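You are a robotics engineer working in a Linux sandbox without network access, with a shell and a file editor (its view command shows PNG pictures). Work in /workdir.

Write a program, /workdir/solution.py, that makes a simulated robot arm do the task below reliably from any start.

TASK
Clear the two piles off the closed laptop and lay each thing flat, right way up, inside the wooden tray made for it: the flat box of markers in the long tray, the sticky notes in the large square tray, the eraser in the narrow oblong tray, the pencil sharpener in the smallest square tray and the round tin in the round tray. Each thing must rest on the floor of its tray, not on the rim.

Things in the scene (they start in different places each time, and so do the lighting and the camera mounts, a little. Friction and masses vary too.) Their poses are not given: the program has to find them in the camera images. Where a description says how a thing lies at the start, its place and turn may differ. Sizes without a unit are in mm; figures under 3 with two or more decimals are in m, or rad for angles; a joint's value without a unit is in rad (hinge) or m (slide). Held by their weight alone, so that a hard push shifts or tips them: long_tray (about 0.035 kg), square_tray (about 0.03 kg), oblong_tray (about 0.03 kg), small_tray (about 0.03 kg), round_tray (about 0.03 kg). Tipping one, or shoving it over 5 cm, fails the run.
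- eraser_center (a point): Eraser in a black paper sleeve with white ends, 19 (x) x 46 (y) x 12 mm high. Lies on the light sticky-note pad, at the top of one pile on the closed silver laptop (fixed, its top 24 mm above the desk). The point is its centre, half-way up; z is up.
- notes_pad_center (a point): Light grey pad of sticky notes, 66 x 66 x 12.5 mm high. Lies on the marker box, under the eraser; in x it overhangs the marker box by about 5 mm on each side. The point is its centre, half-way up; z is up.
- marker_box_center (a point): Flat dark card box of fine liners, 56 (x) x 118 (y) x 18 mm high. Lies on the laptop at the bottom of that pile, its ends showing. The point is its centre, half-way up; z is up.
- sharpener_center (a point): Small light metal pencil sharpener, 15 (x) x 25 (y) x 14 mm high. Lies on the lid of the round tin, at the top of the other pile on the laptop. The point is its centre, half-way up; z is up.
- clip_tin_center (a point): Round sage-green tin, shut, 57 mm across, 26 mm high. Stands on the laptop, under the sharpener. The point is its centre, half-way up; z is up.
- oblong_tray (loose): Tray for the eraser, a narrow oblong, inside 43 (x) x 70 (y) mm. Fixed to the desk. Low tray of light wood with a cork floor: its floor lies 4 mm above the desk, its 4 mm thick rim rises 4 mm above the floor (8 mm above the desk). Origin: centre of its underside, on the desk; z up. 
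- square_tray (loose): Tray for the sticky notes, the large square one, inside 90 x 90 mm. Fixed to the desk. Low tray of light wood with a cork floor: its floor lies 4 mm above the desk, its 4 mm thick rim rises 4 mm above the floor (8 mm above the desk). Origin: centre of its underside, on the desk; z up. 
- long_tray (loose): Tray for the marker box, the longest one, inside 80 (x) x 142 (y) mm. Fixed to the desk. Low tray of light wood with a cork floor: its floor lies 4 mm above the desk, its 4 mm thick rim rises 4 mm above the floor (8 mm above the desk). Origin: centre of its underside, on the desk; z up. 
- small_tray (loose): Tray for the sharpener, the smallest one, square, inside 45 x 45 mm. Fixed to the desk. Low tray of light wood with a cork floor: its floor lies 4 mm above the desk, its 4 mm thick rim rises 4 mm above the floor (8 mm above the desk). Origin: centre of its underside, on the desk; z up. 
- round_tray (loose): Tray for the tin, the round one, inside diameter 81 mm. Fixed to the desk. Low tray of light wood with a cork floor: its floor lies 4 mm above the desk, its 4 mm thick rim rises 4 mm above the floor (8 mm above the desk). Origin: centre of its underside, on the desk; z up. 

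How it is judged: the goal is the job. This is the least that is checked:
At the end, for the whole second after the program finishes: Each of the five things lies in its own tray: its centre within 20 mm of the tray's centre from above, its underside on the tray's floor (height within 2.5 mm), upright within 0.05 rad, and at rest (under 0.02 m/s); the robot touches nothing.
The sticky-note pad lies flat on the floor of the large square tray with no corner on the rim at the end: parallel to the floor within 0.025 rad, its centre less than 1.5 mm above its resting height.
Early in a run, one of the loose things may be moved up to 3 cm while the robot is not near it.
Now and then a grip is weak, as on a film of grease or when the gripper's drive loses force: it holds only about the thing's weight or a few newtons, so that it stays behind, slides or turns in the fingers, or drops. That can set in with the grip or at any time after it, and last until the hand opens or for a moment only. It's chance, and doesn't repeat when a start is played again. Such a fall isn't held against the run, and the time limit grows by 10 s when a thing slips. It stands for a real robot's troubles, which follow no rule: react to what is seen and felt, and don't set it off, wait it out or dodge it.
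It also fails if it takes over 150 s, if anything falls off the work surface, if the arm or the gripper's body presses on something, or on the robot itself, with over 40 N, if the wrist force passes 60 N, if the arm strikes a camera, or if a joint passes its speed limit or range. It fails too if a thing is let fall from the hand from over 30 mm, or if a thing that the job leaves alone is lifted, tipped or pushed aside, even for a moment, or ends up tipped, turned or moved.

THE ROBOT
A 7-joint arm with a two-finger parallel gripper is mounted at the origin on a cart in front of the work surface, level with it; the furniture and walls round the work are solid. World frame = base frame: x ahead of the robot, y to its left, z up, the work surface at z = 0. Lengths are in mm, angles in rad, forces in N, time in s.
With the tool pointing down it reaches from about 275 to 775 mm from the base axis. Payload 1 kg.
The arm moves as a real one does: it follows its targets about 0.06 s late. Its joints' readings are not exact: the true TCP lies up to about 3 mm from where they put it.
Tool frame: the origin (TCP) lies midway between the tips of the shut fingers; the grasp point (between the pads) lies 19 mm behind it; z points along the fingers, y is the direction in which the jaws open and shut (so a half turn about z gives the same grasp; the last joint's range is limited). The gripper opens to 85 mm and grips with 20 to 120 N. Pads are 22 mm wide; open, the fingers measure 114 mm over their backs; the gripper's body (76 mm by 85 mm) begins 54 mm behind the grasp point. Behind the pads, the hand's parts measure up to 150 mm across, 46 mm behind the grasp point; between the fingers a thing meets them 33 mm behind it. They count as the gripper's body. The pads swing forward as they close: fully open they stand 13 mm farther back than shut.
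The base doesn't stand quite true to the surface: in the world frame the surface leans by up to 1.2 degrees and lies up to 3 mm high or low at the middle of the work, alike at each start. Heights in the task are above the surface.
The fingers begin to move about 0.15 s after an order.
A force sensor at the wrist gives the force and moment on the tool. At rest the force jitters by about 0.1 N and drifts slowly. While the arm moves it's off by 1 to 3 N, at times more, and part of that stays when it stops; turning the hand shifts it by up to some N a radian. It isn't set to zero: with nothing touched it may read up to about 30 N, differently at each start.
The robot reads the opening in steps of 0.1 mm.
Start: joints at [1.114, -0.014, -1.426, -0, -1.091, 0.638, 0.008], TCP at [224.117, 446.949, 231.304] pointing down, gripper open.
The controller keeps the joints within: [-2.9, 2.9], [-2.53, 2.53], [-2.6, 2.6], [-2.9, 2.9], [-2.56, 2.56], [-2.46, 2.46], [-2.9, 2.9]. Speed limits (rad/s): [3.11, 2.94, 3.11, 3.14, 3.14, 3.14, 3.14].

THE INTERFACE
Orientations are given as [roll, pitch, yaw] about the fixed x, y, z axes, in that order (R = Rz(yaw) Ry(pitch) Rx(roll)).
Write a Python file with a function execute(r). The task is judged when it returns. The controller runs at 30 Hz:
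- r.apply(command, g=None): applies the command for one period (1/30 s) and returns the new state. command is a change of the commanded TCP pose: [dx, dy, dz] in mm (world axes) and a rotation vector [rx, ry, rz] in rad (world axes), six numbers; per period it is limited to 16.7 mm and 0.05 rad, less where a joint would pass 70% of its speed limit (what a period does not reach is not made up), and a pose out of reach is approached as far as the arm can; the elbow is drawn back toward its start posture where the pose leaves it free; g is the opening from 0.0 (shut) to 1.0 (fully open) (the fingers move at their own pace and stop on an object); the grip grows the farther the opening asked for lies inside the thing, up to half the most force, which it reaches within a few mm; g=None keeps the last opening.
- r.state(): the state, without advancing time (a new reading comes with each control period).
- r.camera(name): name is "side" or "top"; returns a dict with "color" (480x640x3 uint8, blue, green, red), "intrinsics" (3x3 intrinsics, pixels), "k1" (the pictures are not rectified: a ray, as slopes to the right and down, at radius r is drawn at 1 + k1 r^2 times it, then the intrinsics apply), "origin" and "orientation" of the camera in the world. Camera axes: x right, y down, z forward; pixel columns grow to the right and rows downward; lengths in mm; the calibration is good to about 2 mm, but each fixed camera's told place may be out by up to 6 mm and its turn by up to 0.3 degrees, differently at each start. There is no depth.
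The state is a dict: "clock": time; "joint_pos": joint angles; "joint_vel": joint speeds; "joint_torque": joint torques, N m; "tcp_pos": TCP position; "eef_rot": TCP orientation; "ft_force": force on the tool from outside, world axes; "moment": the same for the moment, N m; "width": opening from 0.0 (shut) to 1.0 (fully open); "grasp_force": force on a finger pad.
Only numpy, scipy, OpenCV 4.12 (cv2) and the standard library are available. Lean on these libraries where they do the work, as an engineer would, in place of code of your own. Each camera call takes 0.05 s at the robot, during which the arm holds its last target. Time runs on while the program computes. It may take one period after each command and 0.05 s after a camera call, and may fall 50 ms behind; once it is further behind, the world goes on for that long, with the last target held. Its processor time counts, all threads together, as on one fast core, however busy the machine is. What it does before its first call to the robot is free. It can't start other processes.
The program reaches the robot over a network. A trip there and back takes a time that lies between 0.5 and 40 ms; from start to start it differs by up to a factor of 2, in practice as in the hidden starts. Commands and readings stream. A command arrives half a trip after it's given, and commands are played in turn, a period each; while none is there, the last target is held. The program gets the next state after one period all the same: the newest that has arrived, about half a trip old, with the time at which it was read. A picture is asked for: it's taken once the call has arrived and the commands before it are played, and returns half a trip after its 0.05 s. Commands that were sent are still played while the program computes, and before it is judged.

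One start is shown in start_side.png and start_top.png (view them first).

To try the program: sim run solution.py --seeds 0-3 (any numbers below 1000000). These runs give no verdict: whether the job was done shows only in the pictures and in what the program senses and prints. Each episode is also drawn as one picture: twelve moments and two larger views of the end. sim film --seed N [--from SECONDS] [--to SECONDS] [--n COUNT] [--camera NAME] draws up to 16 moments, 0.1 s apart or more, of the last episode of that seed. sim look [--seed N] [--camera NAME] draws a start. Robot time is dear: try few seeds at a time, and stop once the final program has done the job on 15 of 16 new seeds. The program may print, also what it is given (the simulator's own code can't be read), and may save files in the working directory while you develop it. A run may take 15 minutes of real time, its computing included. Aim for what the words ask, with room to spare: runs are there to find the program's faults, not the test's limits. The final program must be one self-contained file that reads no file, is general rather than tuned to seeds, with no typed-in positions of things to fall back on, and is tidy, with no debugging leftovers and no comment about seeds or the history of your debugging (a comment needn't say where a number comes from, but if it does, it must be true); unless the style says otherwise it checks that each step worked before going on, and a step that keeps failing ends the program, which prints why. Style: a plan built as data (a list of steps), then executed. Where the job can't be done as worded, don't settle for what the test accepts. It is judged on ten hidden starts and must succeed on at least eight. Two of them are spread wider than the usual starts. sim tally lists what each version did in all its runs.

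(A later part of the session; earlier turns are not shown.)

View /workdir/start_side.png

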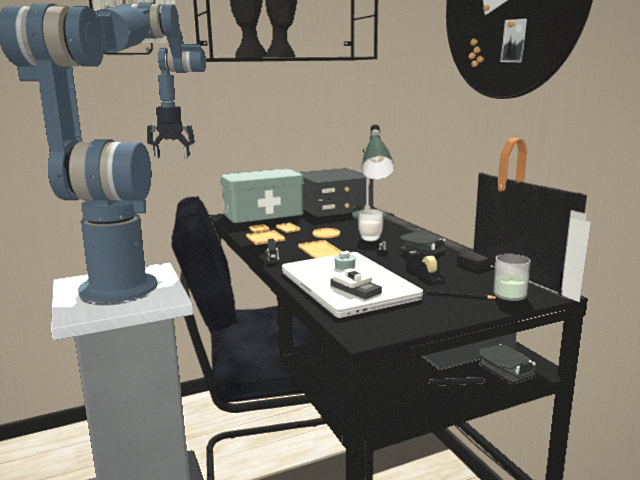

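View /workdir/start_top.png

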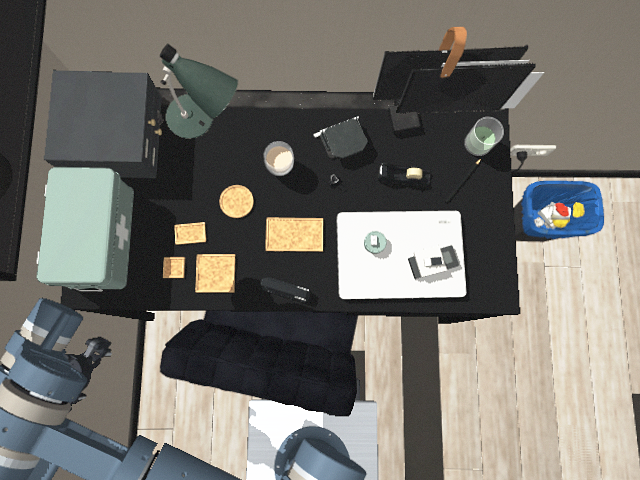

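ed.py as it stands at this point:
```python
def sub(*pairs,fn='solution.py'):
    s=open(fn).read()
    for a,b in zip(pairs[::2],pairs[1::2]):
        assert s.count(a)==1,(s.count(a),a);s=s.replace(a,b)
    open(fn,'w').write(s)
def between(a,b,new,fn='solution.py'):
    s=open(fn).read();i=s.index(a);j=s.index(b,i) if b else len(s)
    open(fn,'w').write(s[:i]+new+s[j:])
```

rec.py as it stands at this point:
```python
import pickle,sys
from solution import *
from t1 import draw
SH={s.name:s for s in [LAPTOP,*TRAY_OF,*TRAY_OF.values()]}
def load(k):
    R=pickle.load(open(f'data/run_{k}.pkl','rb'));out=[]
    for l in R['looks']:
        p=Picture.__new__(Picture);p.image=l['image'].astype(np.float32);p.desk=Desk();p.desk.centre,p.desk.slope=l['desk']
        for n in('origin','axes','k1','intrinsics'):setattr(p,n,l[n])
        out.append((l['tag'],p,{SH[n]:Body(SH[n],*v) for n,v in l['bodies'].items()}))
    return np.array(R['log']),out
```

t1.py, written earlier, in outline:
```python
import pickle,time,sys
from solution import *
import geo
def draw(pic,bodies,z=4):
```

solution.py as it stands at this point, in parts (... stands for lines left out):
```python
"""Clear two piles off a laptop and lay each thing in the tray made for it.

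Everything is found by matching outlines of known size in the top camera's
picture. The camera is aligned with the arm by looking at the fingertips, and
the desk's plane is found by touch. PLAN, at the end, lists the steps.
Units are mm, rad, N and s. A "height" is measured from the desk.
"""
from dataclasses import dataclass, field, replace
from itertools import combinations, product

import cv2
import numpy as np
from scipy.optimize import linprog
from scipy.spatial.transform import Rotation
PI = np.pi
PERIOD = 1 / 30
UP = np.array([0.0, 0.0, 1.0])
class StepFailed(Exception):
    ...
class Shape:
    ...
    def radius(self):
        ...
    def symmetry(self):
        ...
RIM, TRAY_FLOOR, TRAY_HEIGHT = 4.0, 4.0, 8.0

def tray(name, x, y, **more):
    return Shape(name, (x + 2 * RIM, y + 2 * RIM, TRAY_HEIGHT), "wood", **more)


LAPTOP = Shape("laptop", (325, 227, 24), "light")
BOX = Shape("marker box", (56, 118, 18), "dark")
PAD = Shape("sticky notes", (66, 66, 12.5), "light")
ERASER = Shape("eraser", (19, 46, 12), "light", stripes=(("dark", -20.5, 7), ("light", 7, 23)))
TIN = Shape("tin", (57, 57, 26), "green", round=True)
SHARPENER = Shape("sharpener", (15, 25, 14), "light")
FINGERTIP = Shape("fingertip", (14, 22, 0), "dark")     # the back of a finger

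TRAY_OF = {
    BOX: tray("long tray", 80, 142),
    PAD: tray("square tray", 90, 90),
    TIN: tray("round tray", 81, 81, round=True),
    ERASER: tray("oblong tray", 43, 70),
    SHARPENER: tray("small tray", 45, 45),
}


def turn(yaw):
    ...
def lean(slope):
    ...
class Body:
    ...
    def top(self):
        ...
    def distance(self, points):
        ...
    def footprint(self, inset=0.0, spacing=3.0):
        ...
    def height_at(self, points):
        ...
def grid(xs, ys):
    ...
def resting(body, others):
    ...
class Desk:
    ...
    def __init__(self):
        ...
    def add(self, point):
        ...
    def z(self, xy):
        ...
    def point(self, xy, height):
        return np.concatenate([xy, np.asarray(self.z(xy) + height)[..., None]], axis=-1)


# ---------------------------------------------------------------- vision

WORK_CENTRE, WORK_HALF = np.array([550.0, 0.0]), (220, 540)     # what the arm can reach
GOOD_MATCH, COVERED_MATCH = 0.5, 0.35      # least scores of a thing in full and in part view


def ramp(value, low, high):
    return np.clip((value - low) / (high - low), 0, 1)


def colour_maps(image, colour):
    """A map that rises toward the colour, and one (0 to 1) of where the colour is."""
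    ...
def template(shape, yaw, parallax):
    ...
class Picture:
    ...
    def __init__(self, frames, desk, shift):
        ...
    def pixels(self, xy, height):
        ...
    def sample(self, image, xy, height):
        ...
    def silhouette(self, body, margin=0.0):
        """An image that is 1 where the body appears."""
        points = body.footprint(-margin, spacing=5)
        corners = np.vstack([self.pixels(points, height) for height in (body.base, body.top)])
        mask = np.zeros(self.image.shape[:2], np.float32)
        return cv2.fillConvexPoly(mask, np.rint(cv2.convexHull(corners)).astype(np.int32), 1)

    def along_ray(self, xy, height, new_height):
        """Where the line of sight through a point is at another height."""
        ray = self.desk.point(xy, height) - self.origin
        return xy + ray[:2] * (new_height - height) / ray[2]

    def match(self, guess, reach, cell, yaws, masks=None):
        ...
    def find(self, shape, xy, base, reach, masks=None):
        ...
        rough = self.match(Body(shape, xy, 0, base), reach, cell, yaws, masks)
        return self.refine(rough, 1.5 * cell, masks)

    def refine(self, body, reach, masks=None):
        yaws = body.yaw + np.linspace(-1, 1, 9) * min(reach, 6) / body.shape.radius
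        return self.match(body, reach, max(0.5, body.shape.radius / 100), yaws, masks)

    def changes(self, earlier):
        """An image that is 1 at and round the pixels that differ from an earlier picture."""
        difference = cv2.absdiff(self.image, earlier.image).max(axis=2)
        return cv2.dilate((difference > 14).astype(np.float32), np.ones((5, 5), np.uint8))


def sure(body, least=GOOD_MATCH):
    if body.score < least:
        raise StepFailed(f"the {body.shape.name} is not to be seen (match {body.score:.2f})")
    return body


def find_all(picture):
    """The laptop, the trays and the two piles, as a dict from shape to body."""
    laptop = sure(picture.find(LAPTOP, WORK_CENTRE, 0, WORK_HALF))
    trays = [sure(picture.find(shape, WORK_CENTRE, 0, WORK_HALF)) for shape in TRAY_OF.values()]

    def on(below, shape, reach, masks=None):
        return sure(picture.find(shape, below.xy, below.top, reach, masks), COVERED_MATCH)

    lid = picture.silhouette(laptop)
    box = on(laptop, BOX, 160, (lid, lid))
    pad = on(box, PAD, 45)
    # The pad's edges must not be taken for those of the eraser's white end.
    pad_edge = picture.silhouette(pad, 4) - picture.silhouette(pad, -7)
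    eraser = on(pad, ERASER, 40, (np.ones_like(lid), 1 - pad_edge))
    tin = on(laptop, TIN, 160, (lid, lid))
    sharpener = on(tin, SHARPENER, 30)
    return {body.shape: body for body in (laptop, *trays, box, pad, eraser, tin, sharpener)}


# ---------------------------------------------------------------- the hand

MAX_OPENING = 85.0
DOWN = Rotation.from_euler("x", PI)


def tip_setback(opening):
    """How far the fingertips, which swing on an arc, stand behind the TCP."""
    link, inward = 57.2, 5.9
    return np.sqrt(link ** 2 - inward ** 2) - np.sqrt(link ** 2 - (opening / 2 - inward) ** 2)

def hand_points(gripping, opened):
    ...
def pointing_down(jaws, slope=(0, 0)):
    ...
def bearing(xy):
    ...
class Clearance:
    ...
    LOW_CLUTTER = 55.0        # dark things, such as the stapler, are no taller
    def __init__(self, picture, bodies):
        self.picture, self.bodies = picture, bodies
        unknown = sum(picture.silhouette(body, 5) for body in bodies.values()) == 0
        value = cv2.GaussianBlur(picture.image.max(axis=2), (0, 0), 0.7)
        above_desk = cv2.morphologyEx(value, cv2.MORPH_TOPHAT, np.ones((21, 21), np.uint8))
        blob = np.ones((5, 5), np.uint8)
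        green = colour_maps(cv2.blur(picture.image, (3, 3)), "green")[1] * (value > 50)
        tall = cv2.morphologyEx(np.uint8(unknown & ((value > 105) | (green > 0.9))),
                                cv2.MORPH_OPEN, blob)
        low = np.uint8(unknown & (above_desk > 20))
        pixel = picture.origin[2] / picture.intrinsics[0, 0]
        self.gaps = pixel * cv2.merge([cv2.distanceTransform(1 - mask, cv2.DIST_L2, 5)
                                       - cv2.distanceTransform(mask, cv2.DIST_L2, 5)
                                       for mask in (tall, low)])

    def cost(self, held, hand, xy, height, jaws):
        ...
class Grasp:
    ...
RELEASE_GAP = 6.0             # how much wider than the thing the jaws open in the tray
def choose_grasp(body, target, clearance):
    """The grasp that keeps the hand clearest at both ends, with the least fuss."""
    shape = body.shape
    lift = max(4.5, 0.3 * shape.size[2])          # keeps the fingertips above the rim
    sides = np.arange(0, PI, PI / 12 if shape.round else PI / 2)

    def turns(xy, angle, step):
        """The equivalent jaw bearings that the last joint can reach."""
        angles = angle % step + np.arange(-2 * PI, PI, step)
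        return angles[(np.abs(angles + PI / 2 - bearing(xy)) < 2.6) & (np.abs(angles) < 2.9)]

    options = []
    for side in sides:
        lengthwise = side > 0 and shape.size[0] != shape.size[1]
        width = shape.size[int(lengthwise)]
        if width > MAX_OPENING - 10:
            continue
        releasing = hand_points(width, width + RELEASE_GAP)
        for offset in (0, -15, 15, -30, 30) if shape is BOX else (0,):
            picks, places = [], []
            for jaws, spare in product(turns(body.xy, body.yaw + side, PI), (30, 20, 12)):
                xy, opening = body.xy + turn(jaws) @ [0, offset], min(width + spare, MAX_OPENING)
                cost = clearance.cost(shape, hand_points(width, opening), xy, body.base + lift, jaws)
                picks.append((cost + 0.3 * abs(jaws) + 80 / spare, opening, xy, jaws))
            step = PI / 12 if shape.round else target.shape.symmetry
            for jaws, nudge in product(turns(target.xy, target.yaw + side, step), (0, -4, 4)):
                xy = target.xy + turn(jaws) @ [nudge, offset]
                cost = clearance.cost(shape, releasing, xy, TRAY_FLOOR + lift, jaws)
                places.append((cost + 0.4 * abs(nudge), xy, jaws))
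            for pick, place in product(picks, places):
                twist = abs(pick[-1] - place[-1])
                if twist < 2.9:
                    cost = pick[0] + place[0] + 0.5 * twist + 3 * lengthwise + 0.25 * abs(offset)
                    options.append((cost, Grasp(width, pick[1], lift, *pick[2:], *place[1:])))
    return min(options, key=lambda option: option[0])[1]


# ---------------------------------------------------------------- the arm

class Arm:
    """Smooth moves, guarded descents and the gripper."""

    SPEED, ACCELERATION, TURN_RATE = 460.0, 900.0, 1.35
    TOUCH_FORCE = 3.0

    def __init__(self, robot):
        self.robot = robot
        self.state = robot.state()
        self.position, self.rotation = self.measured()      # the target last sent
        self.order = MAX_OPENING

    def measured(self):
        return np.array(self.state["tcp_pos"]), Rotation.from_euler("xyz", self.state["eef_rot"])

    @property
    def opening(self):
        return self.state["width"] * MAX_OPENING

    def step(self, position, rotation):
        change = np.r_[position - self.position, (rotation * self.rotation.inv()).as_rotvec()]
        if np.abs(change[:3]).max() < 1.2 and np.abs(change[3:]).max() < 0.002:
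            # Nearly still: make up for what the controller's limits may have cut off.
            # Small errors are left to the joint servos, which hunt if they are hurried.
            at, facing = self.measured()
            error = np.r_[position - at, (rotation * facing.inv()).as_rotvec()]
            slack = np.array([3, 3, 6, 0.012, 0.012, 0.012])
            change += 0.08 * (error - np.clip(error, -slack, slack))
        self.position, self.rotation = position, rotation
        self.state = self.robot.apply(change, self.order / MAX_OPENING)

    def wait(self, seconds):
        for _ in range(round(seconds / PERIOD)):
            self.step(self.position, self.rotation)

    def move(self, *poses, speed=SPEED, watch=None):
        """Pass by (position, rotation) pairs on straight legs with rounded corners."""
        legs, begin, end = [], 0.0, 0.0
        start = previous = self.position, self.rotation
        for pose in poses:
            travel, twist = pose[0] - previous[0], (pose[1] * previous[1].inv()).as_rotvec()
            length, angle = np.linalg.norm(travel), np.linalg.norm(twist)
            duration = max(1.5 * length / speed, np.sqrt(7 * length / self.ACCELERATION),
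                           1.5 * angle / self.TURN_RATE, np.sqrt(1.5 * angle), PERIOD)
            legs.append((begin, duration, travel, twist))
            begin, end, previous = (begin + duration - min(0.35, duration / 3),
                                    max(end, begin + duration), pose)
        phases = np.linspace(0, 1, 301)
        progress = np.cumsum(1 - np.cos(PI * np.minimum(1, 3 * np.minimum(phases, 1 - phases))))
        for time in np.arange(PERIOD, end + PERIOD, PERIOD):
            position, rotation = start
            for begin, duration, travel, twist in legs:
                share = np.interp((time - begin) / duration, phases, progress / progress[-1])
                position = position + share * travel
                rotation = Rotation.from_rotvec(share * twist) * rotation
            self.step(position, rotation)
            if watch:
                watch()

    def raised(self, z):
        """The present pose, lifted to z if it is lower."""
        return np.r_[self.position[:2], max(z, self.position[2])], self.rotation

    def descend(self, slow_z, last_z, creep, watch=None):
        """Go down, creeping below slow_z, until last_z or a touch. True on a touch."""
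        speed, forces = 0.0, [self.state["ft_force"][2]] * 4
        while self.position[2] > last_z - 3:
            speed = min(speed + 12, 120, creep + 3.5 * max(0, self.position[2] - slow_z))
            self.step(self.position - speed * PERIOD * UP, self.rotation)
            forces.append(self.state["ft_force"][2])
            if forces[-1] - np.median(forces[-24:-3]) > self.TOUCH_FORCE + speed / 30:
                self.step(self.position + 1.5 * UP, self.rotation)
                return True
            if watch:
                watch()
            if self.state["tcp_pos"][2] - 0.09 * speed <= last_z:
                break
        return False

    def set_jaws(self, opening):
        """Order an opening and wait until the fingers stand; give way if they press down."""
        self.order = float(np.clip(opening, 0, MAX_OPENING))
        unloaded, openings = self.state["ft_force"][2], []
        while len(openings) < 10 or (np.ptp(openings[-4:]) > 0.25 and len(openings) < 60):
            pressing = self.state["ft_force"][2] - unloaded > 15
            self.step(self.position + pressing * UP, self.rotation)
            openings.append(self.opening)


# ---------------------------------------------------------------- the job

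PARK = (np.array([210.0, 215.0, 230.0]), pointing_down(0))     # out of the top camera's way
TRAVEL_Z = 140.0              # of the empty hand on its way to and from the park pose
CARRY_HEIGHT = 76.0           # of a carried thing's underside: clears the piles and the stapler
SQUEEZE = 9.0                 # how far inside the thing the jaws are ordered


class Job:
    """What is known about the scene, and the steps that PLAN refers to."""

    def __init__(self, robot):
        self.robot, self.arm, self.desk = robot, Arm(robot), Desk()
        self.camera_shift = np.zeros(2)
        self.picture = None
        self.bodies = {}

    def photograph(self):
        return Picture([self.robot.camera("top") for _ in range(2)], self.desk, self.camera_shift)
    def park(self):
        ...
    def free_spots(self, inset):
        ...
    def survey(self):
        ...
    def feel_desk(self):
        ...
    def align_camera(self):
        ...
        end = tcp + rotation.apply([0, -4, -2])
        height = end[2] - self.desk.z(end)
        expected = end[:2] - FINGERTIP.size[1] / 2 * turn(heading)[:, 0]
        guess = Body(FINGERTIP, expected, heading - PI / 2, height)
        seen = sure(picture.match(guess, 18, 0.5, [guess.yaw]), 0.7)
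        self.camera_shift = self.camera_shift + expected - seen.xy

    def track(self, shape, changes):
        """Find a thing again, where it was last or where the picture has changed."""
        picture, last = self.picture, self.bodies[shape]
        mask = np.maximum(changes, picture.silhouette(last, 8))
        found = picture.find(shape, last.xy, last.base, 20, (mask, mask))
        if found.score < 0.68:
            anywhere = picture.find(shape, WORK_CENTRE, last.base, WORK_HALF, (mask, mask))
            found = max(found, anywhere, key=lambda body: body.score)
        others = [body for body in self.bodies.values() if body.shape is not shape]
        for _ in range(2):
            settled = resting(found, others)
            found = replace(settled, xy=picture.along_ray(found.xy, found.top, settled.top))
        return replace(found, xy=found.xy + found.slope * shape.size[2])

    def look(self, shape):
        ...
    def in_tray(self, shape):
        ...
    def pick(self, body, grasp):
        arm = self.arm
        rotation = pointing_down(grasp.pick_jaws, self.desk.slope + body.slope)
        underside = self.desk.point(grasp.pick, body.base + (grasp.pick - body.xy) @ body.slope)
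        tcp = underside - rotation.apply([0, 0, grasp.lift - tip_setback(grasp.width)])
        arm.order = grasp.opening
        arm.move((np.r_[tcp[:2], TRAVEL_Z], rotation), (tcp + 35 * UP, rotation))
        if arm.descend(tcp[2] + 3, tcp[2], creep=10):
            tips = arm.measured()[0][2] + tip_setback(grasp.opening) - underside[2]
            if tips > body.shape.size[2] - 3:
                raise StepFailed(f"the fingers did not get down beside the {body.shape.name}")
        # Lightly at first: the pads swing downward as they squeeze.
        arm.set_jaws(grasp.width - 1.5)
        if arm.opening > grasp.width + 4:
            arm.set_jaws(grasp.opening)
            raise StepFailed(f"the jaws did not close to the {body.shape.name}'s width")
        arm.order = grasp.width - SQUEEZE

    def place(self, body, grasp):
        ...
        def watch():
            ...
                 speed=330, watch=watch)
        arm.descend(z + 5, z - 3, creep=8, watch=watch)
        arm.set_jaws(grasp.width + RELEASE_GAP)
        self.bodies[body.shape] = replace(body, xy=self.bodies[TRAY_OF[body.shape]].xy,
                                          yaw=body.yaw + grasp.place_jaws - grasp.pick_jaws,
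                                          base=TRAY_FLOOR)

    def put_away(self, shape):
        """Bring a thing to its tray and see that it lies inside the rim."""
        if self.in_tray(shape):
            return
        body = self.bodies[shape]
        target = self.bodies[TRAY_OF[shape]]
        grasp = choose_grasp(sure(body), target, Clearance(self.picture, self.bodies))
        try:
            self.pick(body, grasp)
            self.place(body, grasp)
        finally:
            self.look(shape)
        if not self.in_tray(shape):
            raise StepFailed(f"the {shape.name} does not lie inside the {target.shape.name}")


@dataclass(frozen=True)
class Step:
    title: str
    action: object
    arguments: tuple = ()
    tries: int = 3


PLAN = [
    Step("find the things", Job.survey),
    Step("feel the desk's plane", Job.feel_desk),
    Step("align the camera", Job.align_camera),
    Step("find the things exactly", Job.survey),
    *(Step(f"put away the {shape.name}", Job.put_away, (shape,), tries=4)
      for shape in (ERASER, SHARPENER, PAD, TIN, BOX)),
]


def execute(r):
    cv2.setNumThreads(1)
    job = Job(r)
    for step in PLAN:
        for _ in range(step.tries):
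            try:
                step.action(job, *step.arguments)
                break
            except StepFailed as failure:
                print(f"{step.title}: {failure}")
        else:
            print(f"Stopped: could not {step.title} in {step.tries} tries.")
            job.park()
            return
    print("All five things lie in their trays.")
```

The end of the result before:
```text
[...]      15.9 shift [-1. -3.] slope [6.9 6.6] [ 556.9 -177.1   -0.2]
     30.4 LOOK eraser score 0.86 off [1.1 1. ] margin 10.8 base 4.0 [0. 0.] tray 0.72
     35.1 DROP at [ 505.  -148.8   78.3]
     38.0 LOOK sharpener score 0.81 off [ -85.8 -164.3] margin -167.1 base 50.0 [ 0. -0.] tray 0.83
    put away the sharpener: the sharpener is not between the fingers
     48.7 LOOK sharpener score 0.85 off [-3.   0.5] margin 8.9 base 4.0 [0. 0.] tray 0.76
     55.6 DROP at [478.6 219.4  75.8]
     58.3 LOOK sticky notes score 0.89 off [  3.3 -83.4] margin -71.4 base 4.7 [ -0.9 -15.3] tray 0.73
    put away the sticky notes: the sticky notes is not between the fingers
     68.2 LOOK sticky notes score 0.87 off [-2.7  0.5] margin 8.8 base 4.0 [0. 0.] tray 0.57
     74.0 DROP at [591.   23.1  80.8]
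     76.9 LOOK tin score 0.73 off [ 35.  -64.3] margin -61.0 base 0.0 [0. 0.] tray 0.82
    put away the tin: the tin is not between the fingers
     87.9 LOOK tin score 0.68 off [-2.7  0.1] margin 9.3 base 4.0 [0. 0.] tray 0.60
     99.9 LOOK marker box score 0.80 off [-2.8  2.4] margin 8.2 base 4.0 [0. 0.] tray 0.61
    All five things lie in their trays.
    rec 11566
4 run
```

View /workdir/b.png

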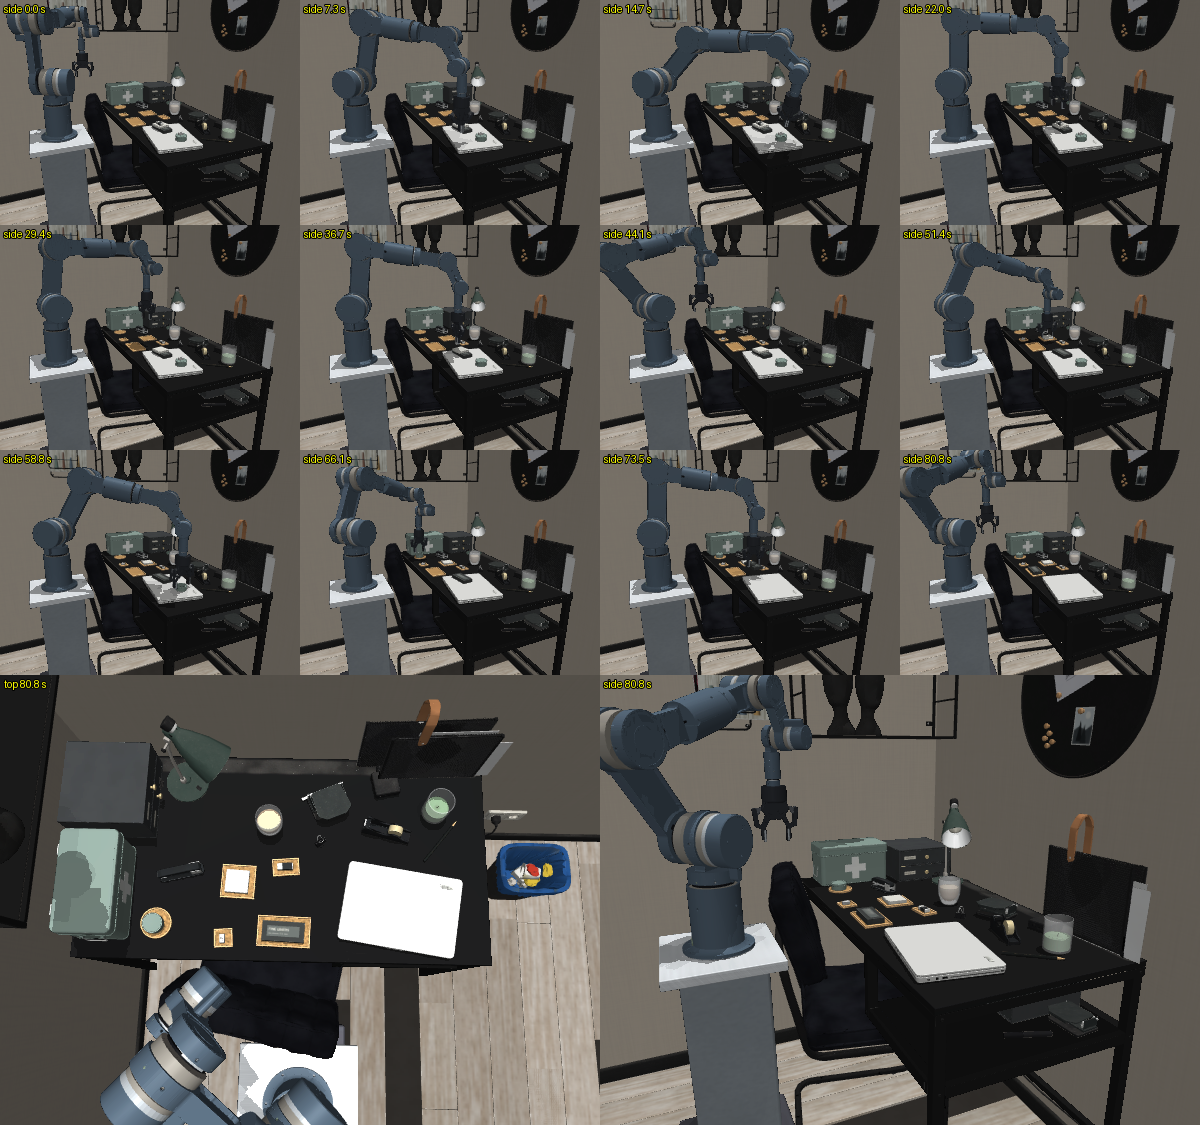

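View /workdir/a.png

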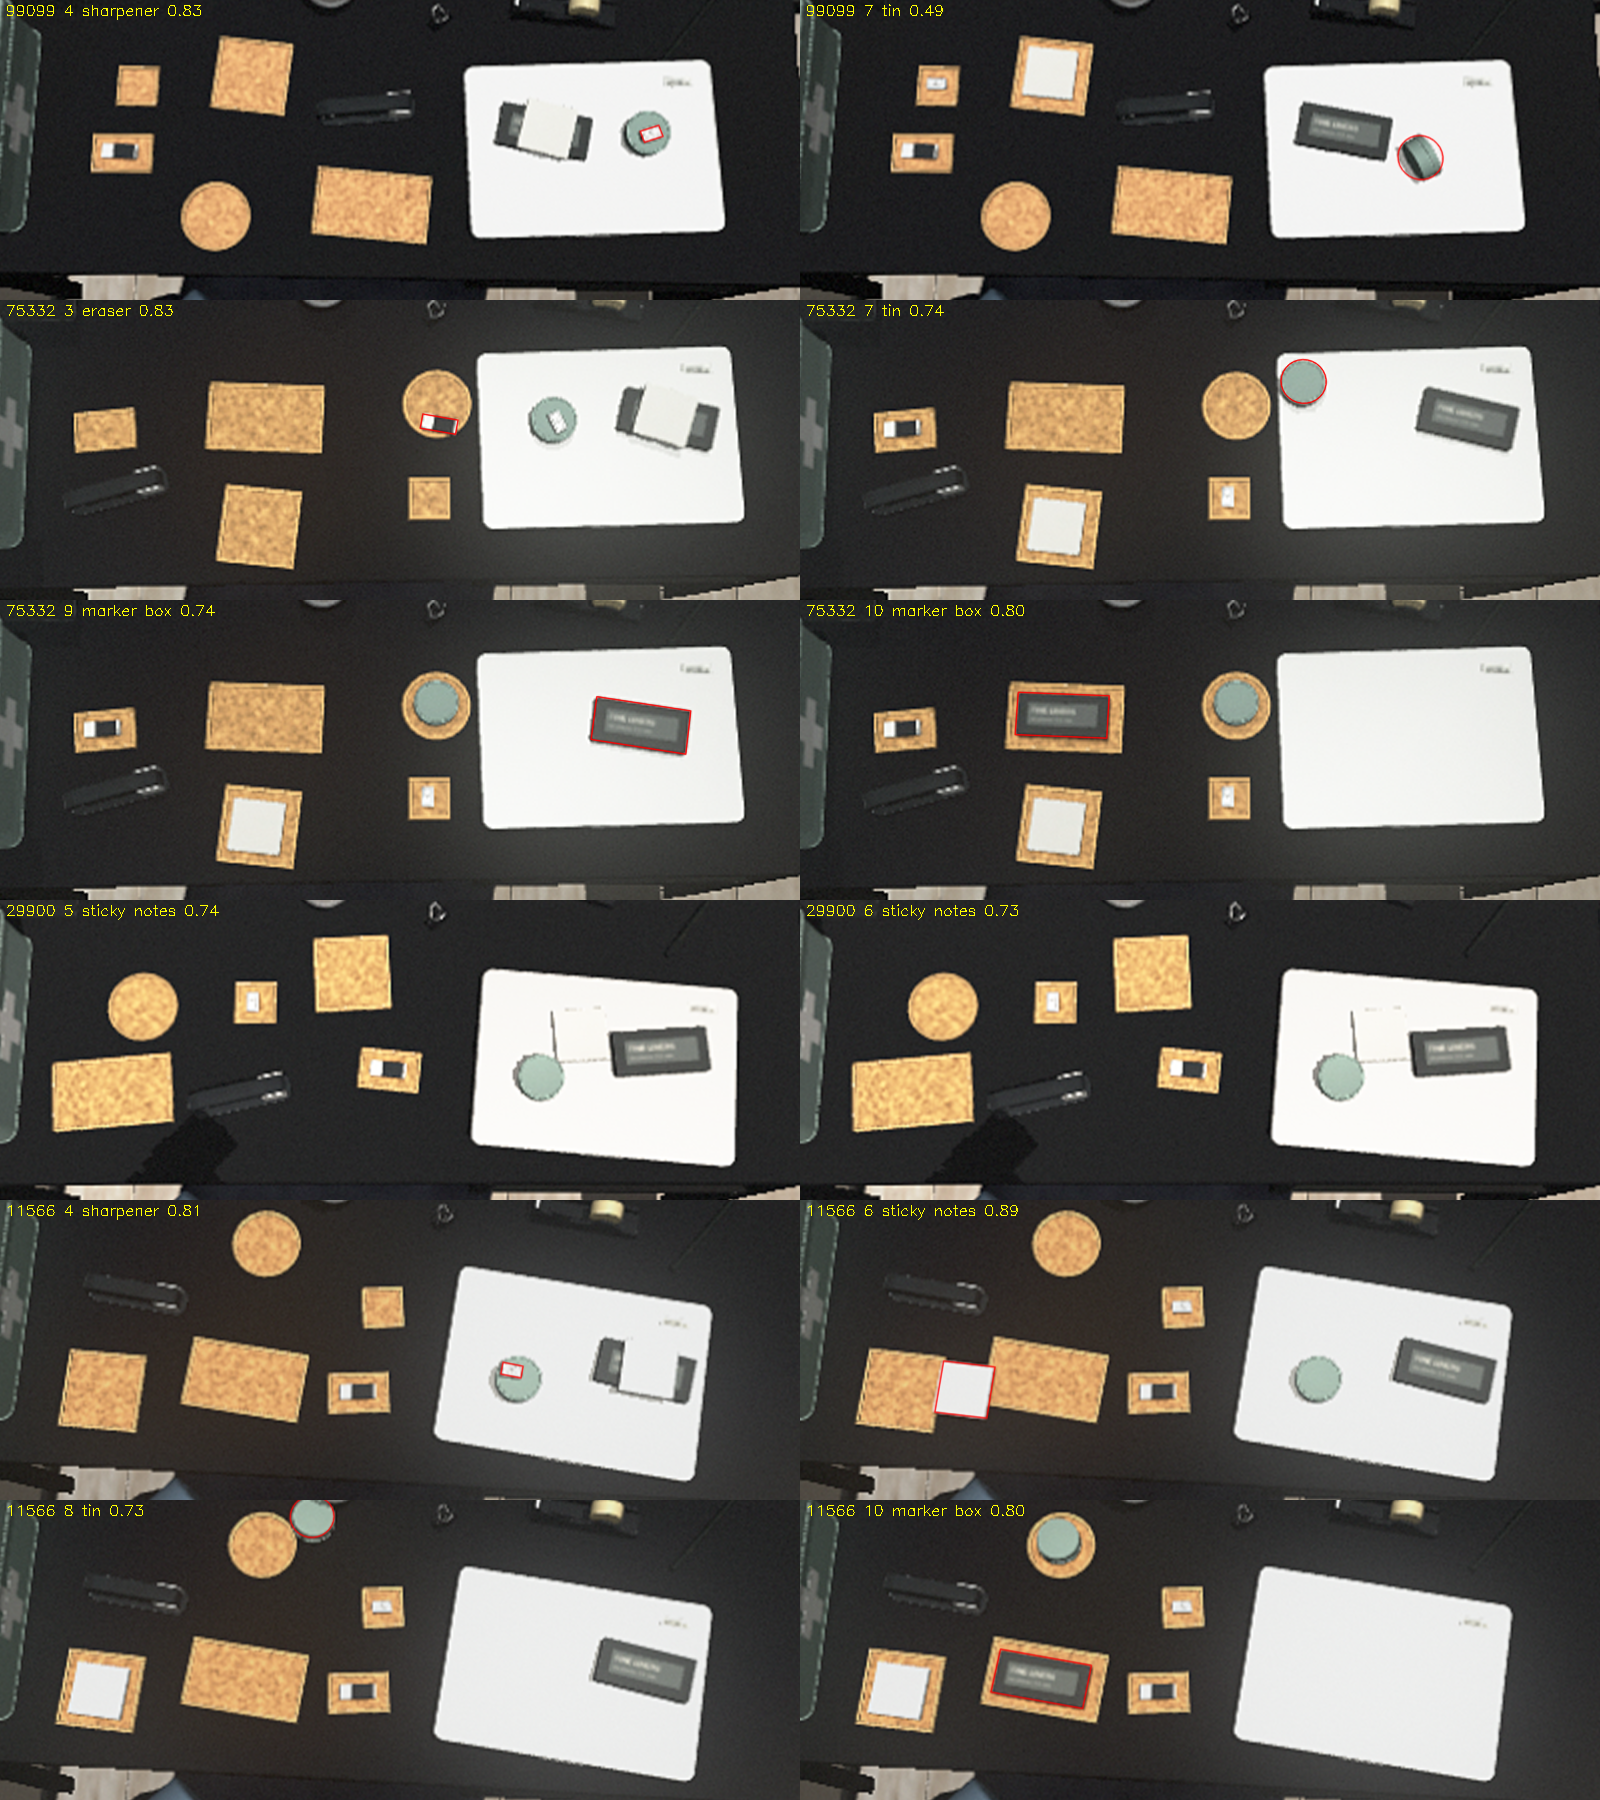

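```bash
cd /workdir; cat > e3.py <<'E'
from ed import *
between("    def changes(","def sure",'''    def changes(self, earlier):
        """An image that is 1 at and round the pixels that differ from an earlier picture."""
        # Matching the histograms takes out the camera's own change of exposure.
        levels = [np.percentile(picture.image[::4, ::4], np.arange(101))
                  for picture in (earlier, self)]
        difference = np.abs(self.image - np.interp(earlier.image, *levels)).max(axis=2)
        changed = cv2.dilate(np.float32(difference > 16), np.ones((5, 5), np.uint8))
        return changed


''')
sub("        changed = cv2.dilate(np.float32(difference > 16), np.ones((5, 5), np.uint8))\n        return changed","        return cv2.dilate(np.float32(difference > 16), np.ones((5, 5), np.uint8))",
'''    def along_ray(''','''    def off_outline(self, body):
        """An image that is 1 except along the body's outline."""
        return 1 - self.silhouette(body, 4) + self.silhouette(body, -7)

    def along_ray(''',
'''    pad_edge = picture.silhouette(pad, 4) - picture.silhouette(pad, -7)
''','',"1 - pad_edge","picture.off_outline(pad)",
"        self.bodies = {}\n","""        self.bodies = {}
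        self.before = {}      # for a thing being put away: the picture and the body untouched
        self.too_narrow = {}  # whether a thing felt as if it lay on its side
""")
between("    def track(","    def pick(",'''    def track(self, shape):
        """Find a handled thing: where it was left, where it began, or where something is new."""
        picture, last = self.picture, self.bodies[shape]
        found = picture.find(shape, last.xy, last.base, 20)
        if not self.in_tray(found):
            earlier, first = self.before[shape]
            known = sum(picture.silhouette(body, 8) for body in self.bodies.values())
            on_desk = (known > 0) | (earlier.image.max(axis=2) < BRIGHT)
            edges = np.maximum(picture.changes(earlier) * on_desk, picture.silhouette(first, 8))
            # Of a white thing on the white laptop, only the edges are new.
            faces = cv2.dilate(edges, None, iterations=int(shape.radius / 3)) * on_desk
            if shape is ERASER:
                edges = edges * picture.off_outline(self.bodies[PAD])
            masks = (faces if shape.colour == "light" else edges, edges)
            found = max(picture.find(shape, first.xy, first.base, 20, masks),
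                        picture.find(shape, WORK_CENTRE, TRAY_FLOOR, WORK_HALF, masks),
                        key=lambda body: body.score)
        others = [body for body in self.bodies.values() if body.shape is not shape]
        # It lies on the line of sight, at the height where the others bear it.
        for base in np.arange(66.0, -1, -3):
            xy = picture.along_ray(found.xy, found.base, base)
            body = resting(replace(found, xy=xy), others)
            if body.base > base - 1.5:
                break
        return replace(body, xy=body.xy + body.slope * shape.size[2])

    def look(self, handled):
        """Park, then find the trays and the things again."""
        self.park()
        picture = self.picture = self.photograph()
        for shape in self.bodies.keys() - {LAPTOP, handled}:
            last = self.bodies[shape]
            still, moved = picture.refine(last, 4), picture.find(shape, last.xy, last.base, 35)
            self.bodies[shape] = moved if moved.score > still.score + 0.06 else still
        self.bodies[handled] = self.track(handled)

    def in_tray(self, body):
        target = self.bodies[TRAY_OF[body.shape]]
        return body.score >= GOOD_MATCH and target.distance(body.footprint()).max() < -RIM - 1

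''')
sub("        arm.order = grasp.width - SQUEEZE\n","""        felt = arm.opening + arm.state["grasp_force"] / FINGER_STIFFNESS
        self.too_narrow[body.shape] = not body.shape.round and felt < grasp.width - 0.7
        arm.order = grasp.width - SQUEEZE
""","(value > 105)","(value > BRIGHT)","def ramp(","def ramp(",
"# least scores of a thing in full and in part view\n","# least scores of a thing in full and in part view\nBRIGHT = 105                               # the desk is darker than this, even in glare\n",
"MAX_OPENING = 85.0\n","MAX_OPENING = 85.0\nFINGER_STIFFNESS = 22.0       # N of grip for each mm that the opening reads too small\n",
"speed=330","speed=CARRY_SPEED","SQUEEZE = 9.0","CARRY_SPEED = 270.0\nSQUEEZE = 9.0")
between("    def put_away",None,'''    def put_away(self, shape):
        """Bring a thing to its tray, unless it is there, and see that it lies inside the rim."""
        body, target = self.bodies[shape], self.bodies[TRAY_OF[shape]]
        if self.in_tray(body):
            return
        self.before.setdefault(shape, (self.picture, body))
        try:
            clearance = Clearance(self.picture, self.bodies)
            grasp = choose_grasp(sure(body), sure(target, COVERED_MATCH), clearance)
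            self.pick(body, grasp)
            self.place(body, grasp)
        finally:
            self.look(shape)
        if not self.in_tray(self.bodies[shape]):
            raise StepFailed(f"the {shape.name} does not lie inside the {target.shape.name}")
        del self.before[shape]


# ---------------------------------------------------------------- the plan

@dataclass(frozen=True)
class Step:
    title: str
    action: object            # a method of Job; raises StepFailed if it did not work
    arguments: tuple = ()
    tries: int = 3


PREPARATION = [
    Step("find the things", Job.survey),
    Step("feel the desk's plane", Job.feel_desk),
    Step("align the camera", Job.align_camera),
    Step("find the things exactly", Job.survey),
]


def clearing_plan(bodies):
    """The pile nearer the trays goes first, so that nothing is carried over a pile."""
    trays = np.mean([bodies[shape].xy for shape in TRAY_OF.values()], axis=0)
    near, far = sorted(PILES, key=lambda pile: np.linalg.norm(bodies[pile[-1]].xy - trays))
    return [Step(f"{verb} the {shape.name}", Job.put_away, (shape,), tries=4)
            for verb in ("put away", "check") for shape in near + far]


def run(job, plan):
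    """Carry out the steps in turn. False, with the reason printed, if one keeps failing."""
    for step in plan:
        for _ in range(step.tries):
            try:
                step.action(job, *step.arguments)
                break
            except StepFailed as failure:
                print(f"{step.title}: {failure}")
        else:
            print(f"Stopped: could not {step.title} in {step.tries} tries.")
            job.park()
            return False
    return True


def execute(r):
    cv2.setNumThreads(1)
    job = Job(r)
    if run(job, PREPARATION) and run(job, clearing_plan(job.bodies)):
        print("All five things lie in their trays.")
        for shape in filter(job.too_narrow.get, TRAY_OF):
            print(f"But the {shape.name} felt too narrow: it may lie on its side.")
''')
sub('''    SHARPENER: tray("small tray", 45, 45),
}
''','''    SHARPENER: tray("small tray", 45, 45),
}
PILES = ((ERASER, PAD, BOX), (SHARPENER, TIN))      # top first
''',"PLAN, at the end, lists the steps.","The plan is at the end of the file.","that PLAN refers to","that the plan refers to",'"sticky notes"','"sticky-note pad"')
E
python3 e3.py; sed -i 's/^def load/SH["sticky notes"]=PAD\ndef load/' rec.py
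cat > t2.py <<'E'
from rec import *
import time
np.set_printoptions(precision=1,suppress=True)
for k in sys.argv[1:]:
    L,O=load(k);f=np.linalg.norm(L[:,7:10]-L[0,7:10],axis=1);print(k,'peak',f.max().round(),'at',L[f.argmax(),0])
    j=Job.__new__(Job);j.before={}
    for i,(tag,p,B) in enumerate(O):
        if tag not in SH:continue
        s=SH[tag];j.before.setdefault(s,(O[i-1][1],O[i-1][2][s]));j.picture=p;j.bodies=dict(B)
        if j.in_tray(B[s]):continue
        j.bodies[s]=O[i-1][2][s];t=time.process_time();b=j.track(s)
        print(' ',i,tag,b.xy,'%.2f base %.1f'%(b.score,b.base),b.slope*100,'| was',B[s].xy,'%.1fs'%(time.process_time()-t))
E
OMP_NUM_THREADS=1 python3 t2.py 99099 75332 29900 11566 17510 61926; grep -A22 'seed 13:' out_12-15.txt | tail -9 | cut -c1-120
cat > t3.py <<'E'
from t1 import *
T=[]
for n,f in enumerate(sets()):
    p=Picture(f,Desk(),np.zeros(2));B=find_all(p);C=Clearance(p,B);im,P=draw(p,{},1)
    im[C.gaps[...,1]<0]=(255,100,0);im[C.gaps[...,0]<0]=(0,0,200);o=[]
    for s in TRAY_OF:
        g=choose_grasp(B[s],B[TRAY_OF[s]],C);h=hand_points(g.width,g.width+6)
        o.append('%s w%d c%.0f d%.0f'%(s.name[:3],g.width,C.cost(s,h,g.place,4+g.lift,g.place_jaws),np.linalg.norm(g.place-B[TRAY_OF[s]].xy)))
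        e=P(g.place+np.array([[70,0],[-70,0]])@turn(g.place_jaws).T,0).astype(int);cv2.line(im,tuple(e[0]),tuple(e[1]),(0,255,0),1)
    print(n,' | '.join(o));T.append(im[90:340,80:540])
cv2.imwrite('b.png',np.vstack([np.hstack(T[i:i+4]) for i in range(0,len(T),4)]))
E
OMP_NUM_THREADS=1 python3 t3.py
```

View /workdir/b.png

```text
99099 peak 20.0 at 68.1
  4 sharpener [ 551.6 -317.8] 0.83 base 50.0 [ 0. -0.] | was [ 551.9 -318.1] 0.2s
  7 tin [ 523.5 -281.1] 0.51 base 24.0 [0. 0.] | was [ 523.7 -280.8] 0.1s
75332 peak 52.0 at 60.85
  3 eraser [569.5 -52. ] 0.85 base 6.2 [-9.8 -6.2] | was [569.1 -51.3] 0.4s
  7 tin [ 616.2 -133.6] 0.76 base 24.0 [0. 0.] | was [ 615.5 -133.3] 0.2s
  9 marker box [ 557.2 -303.9] 0.74 base 24.0 [0. 0.] | was [ 556.7 -303.7] 0.5s
29900 peak 27.0 at 46.5083
  5 sticky notes [ 552.6 -229.3] 0.70 base 24.0 [-0.  0.] | was [ 517.8 -559.5] 0.3s
  6 sticky notes [ 552.6 -229.3] 0.70 base 24.0 [-0.  0.] | was [ 518.8 -560. ] 0.3s
  7 sticky notes [ 552.6 -229.3] 0.70 base 24.0 [-0.  0.] | was [ 518.8 -560. ] 0.3s
  8 sticky notes [ 552.6 -229.3] 0.70 base 24.0 [-0.  0.] | was [ 518.8 -560. ] 0.3s
11566 peak 27.0 at 53.3667
  4 sharpener [ 508.5 -139. ] 0.81 base 50.0 [0. 0.] | was [ 508.9 -139. ] 0.2s
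  6 sticky notes [469.  294.9] 0.88 base 4.4 [ -1.2 -14.4] | was [468.9 294.2] 0.3s
  8 tin [705.5 123.9] 0.75 base 0.0 [0. 0.] | was [705.5 123.8] 0.2s
17510 peak 17.0 at 71.4833
  7 marker box [ 501.1 -300.5] 0.82 base 24.0 [0. 0.] | was [ 501.2 -299.8] 0.5s
61926 peak 57.0 at 81.3583
  4 sharpener [ 485.9 -338.6] 0.81 base 50.0 [0. 0.] | was [ 486.2 -338.9] 0.2s
    put away the eraser: the eraser is not between the fingers
     32.2  descend False at [569.6 -49.4  12.4] slow 14.6 last 11.6 err [0.  1.7 2.1]
     32.7  jaws 17.5 -> 18.0 F 22 z 11.5
     37.3  descend True at [574.2 385.7  12.3] slow 17.3 last 9.3 err [-0.1  1.8  0.4]
     37.6  jaws 25.0 -> 25.0 F 0 z 12.3
     37.6 GRASP w 19 open 49 jaws -0.20 0.06 nudge [0. 0.] F [58 58 58 58 58 58 58 58 58 58 58]
     40.1 LOOK eraser score 0.83 off [1.1 1.6] margin 10.3 base 4.0 [0. 0.] tray 0.73
     44.1  descend False at [ 558.8 -195.8   55.2] slow 57.4 last 54.4 err [-0.   1.5  2.1]
     44.6  jaws 13.5 -> 14.0 F 24 z 54.4
0 mar w56 c0 d0 | sti w66 c0 d0 | tin w57 c0 d0 | era w46 c2 d0 | sha w15 c0 d0
1 mar w56 c0 d0 | sti w66 c0 d0 | tin w57 c0 d0 | era w19 c0 d0 | sha w15 c0 d0
2 mar w56 c0 d0 | sti w66 c0 d0 | tin w57 c0 d0 | era w46 c21 d0 | sha w15 c0 d0
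3 mar w56 c0 d0 | sti w66 c0 d0 | tin w57 c0 d0 | era w19 c11 d0 | sha w15 c0 d0
4 mar w56 c0 d0 | sti w66 c0 d0 | tin w57 c0 d0 | era w46 c0 d0 | sha w15 c0 d0
5 mar w56 c0 d0 | sti w66 c0 d0 | tin w57 c0 d0 | era w19 c9 d0 | sha w15 c0 d0
6 mar w56 c0 d0 | sti w66 c0 d0 | tin w57 c8 d0 | era w46 c0 d0 | sha w15 c0 d0
7 mar w56 c0 d0 | sti w66 c0 d0 | tin w57 c0 d0 | era w19 c0 d0 | sha w15 c0 d0
8 mar w56 c0 d0 | sti w66 c0 d0 | tin w57 c0 d0 | era w19 c0 d0 | sha w15 c0 d0
9 mar w56 c0 d0 | sti w66 c0 d0 | tin w57 c0 d0 | era w19 c0 d0 | sha w15 c17 d0
10 mar w56 c0 d0 | sti w66 c0 d0 | tin w57 c0 d0 | era w19 c0 d0 | sha w15 c0 d0
11 mar w56 c0 d0 | sti w66 c0 d0 | tin w57 c0 d0 | era w19 c0 d0 | sha w15 c0 d0
12 mar w56 c0 d0 | sti w66 c0 d0 | tin w57 c0 d0 | era w19 c0 d0 | sha w15 c0 d0
13 mar w56 c0 d0 | sti w66 c0 d0 | tin w57 c0 d0 | era w19 c0 d0 | sha w15 c0 d0
14 mar w56 c0 d0 | sti w66 c0 d0 | tin w57 c0 d0 | era w19 c0 d0 | sha w15 c21 d0
15 mar w56 c0 d15 | sti w66 c0 d0 | tin w57 c0 d0 | era w19 c0 d0 | sha w15 c0 d0
16 mar w56 c0 d30 | sti w66 c0 d0 | tin w57 c0 d0 | era w46 c0 d0 | sha w15 c0 d0
17 mar w56 c0 d0 | sti w66 c12 d4 | tin w57 c0 d0 | era w19 c0 d0 | sha w15 c0 d0
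18 mar w56 c0 d0 | sti w66 c0 d0 | tin w57 c0 d0 | era w19 c0 d0 | sha w15 c0 d0
19 mar w56 c0 d30 | sti w66 c0 d0 | tin w57 c0 d0 | era w19 c0 d0 | sha w15 c0 d0
20 mar w56 c0 d30 | sti w66 c0 d0 | tin w57 c0 d0 | era w19 c3 d0 | sha w15 c0 d0
21 mar w56 c20 d30 | sti w66 c0 d0 | tin w57 c0 d0 | era w19 c0 d0 | sha w15 c0 d0
22 mar w56 c0 d30 | sti w66 c0 d0 | tin w57 c0 d0 | era w19 c0 d0 | sha w15 c0 d0
23 mar w56 c0 d0 | sti w66 c0 d0 | tin w57 c0 d0 | era w19 c0 d0 | sha w15 c0 d0
24 mar w56 c0 d30 | sti w66 c0 d0 | tin w57 c0 d0 | era w19 c0 d0 | sha w25 c0 d0
25 mar w56 c0 d30 | sti w66 c0 d0 | tin w57 c0 d0 | era w19 c0 d0 | sha w15 c11 d0
26 mar w56 c0 d0 | sti w66 c0 d0 | tin w57 c0 d0 | era w19 c0 d0 | sha w15 c0 d0
27 mar w56 c0 d0 | sti w66 c0 d0 | tin w57 c4 d0 | era w19 c0 d0 | sha w15 c0 d0
28 mar w56 c18 d4 | sti w66 c0 d0 | tin w57 c0 d0 | era w19 c0 d0 | sha w15 c0 d0
29 mar w56 c0 d0 | sti w66 c0 d0 | tin w57 c0 d0 | era w19 c0 d0 | sha w15 c0 d0
30 mar w56 c0 d0 | sti w66 c0 d0 | tin w57 c0 d0 | era w19 c0 d0 | sha w15 c0 d0
31 mar w56 c0 d0 | sti w66 c0 d0 | tin w57 c0 d0 | era w19 c0 d0 | sha w25 c0 d0
```

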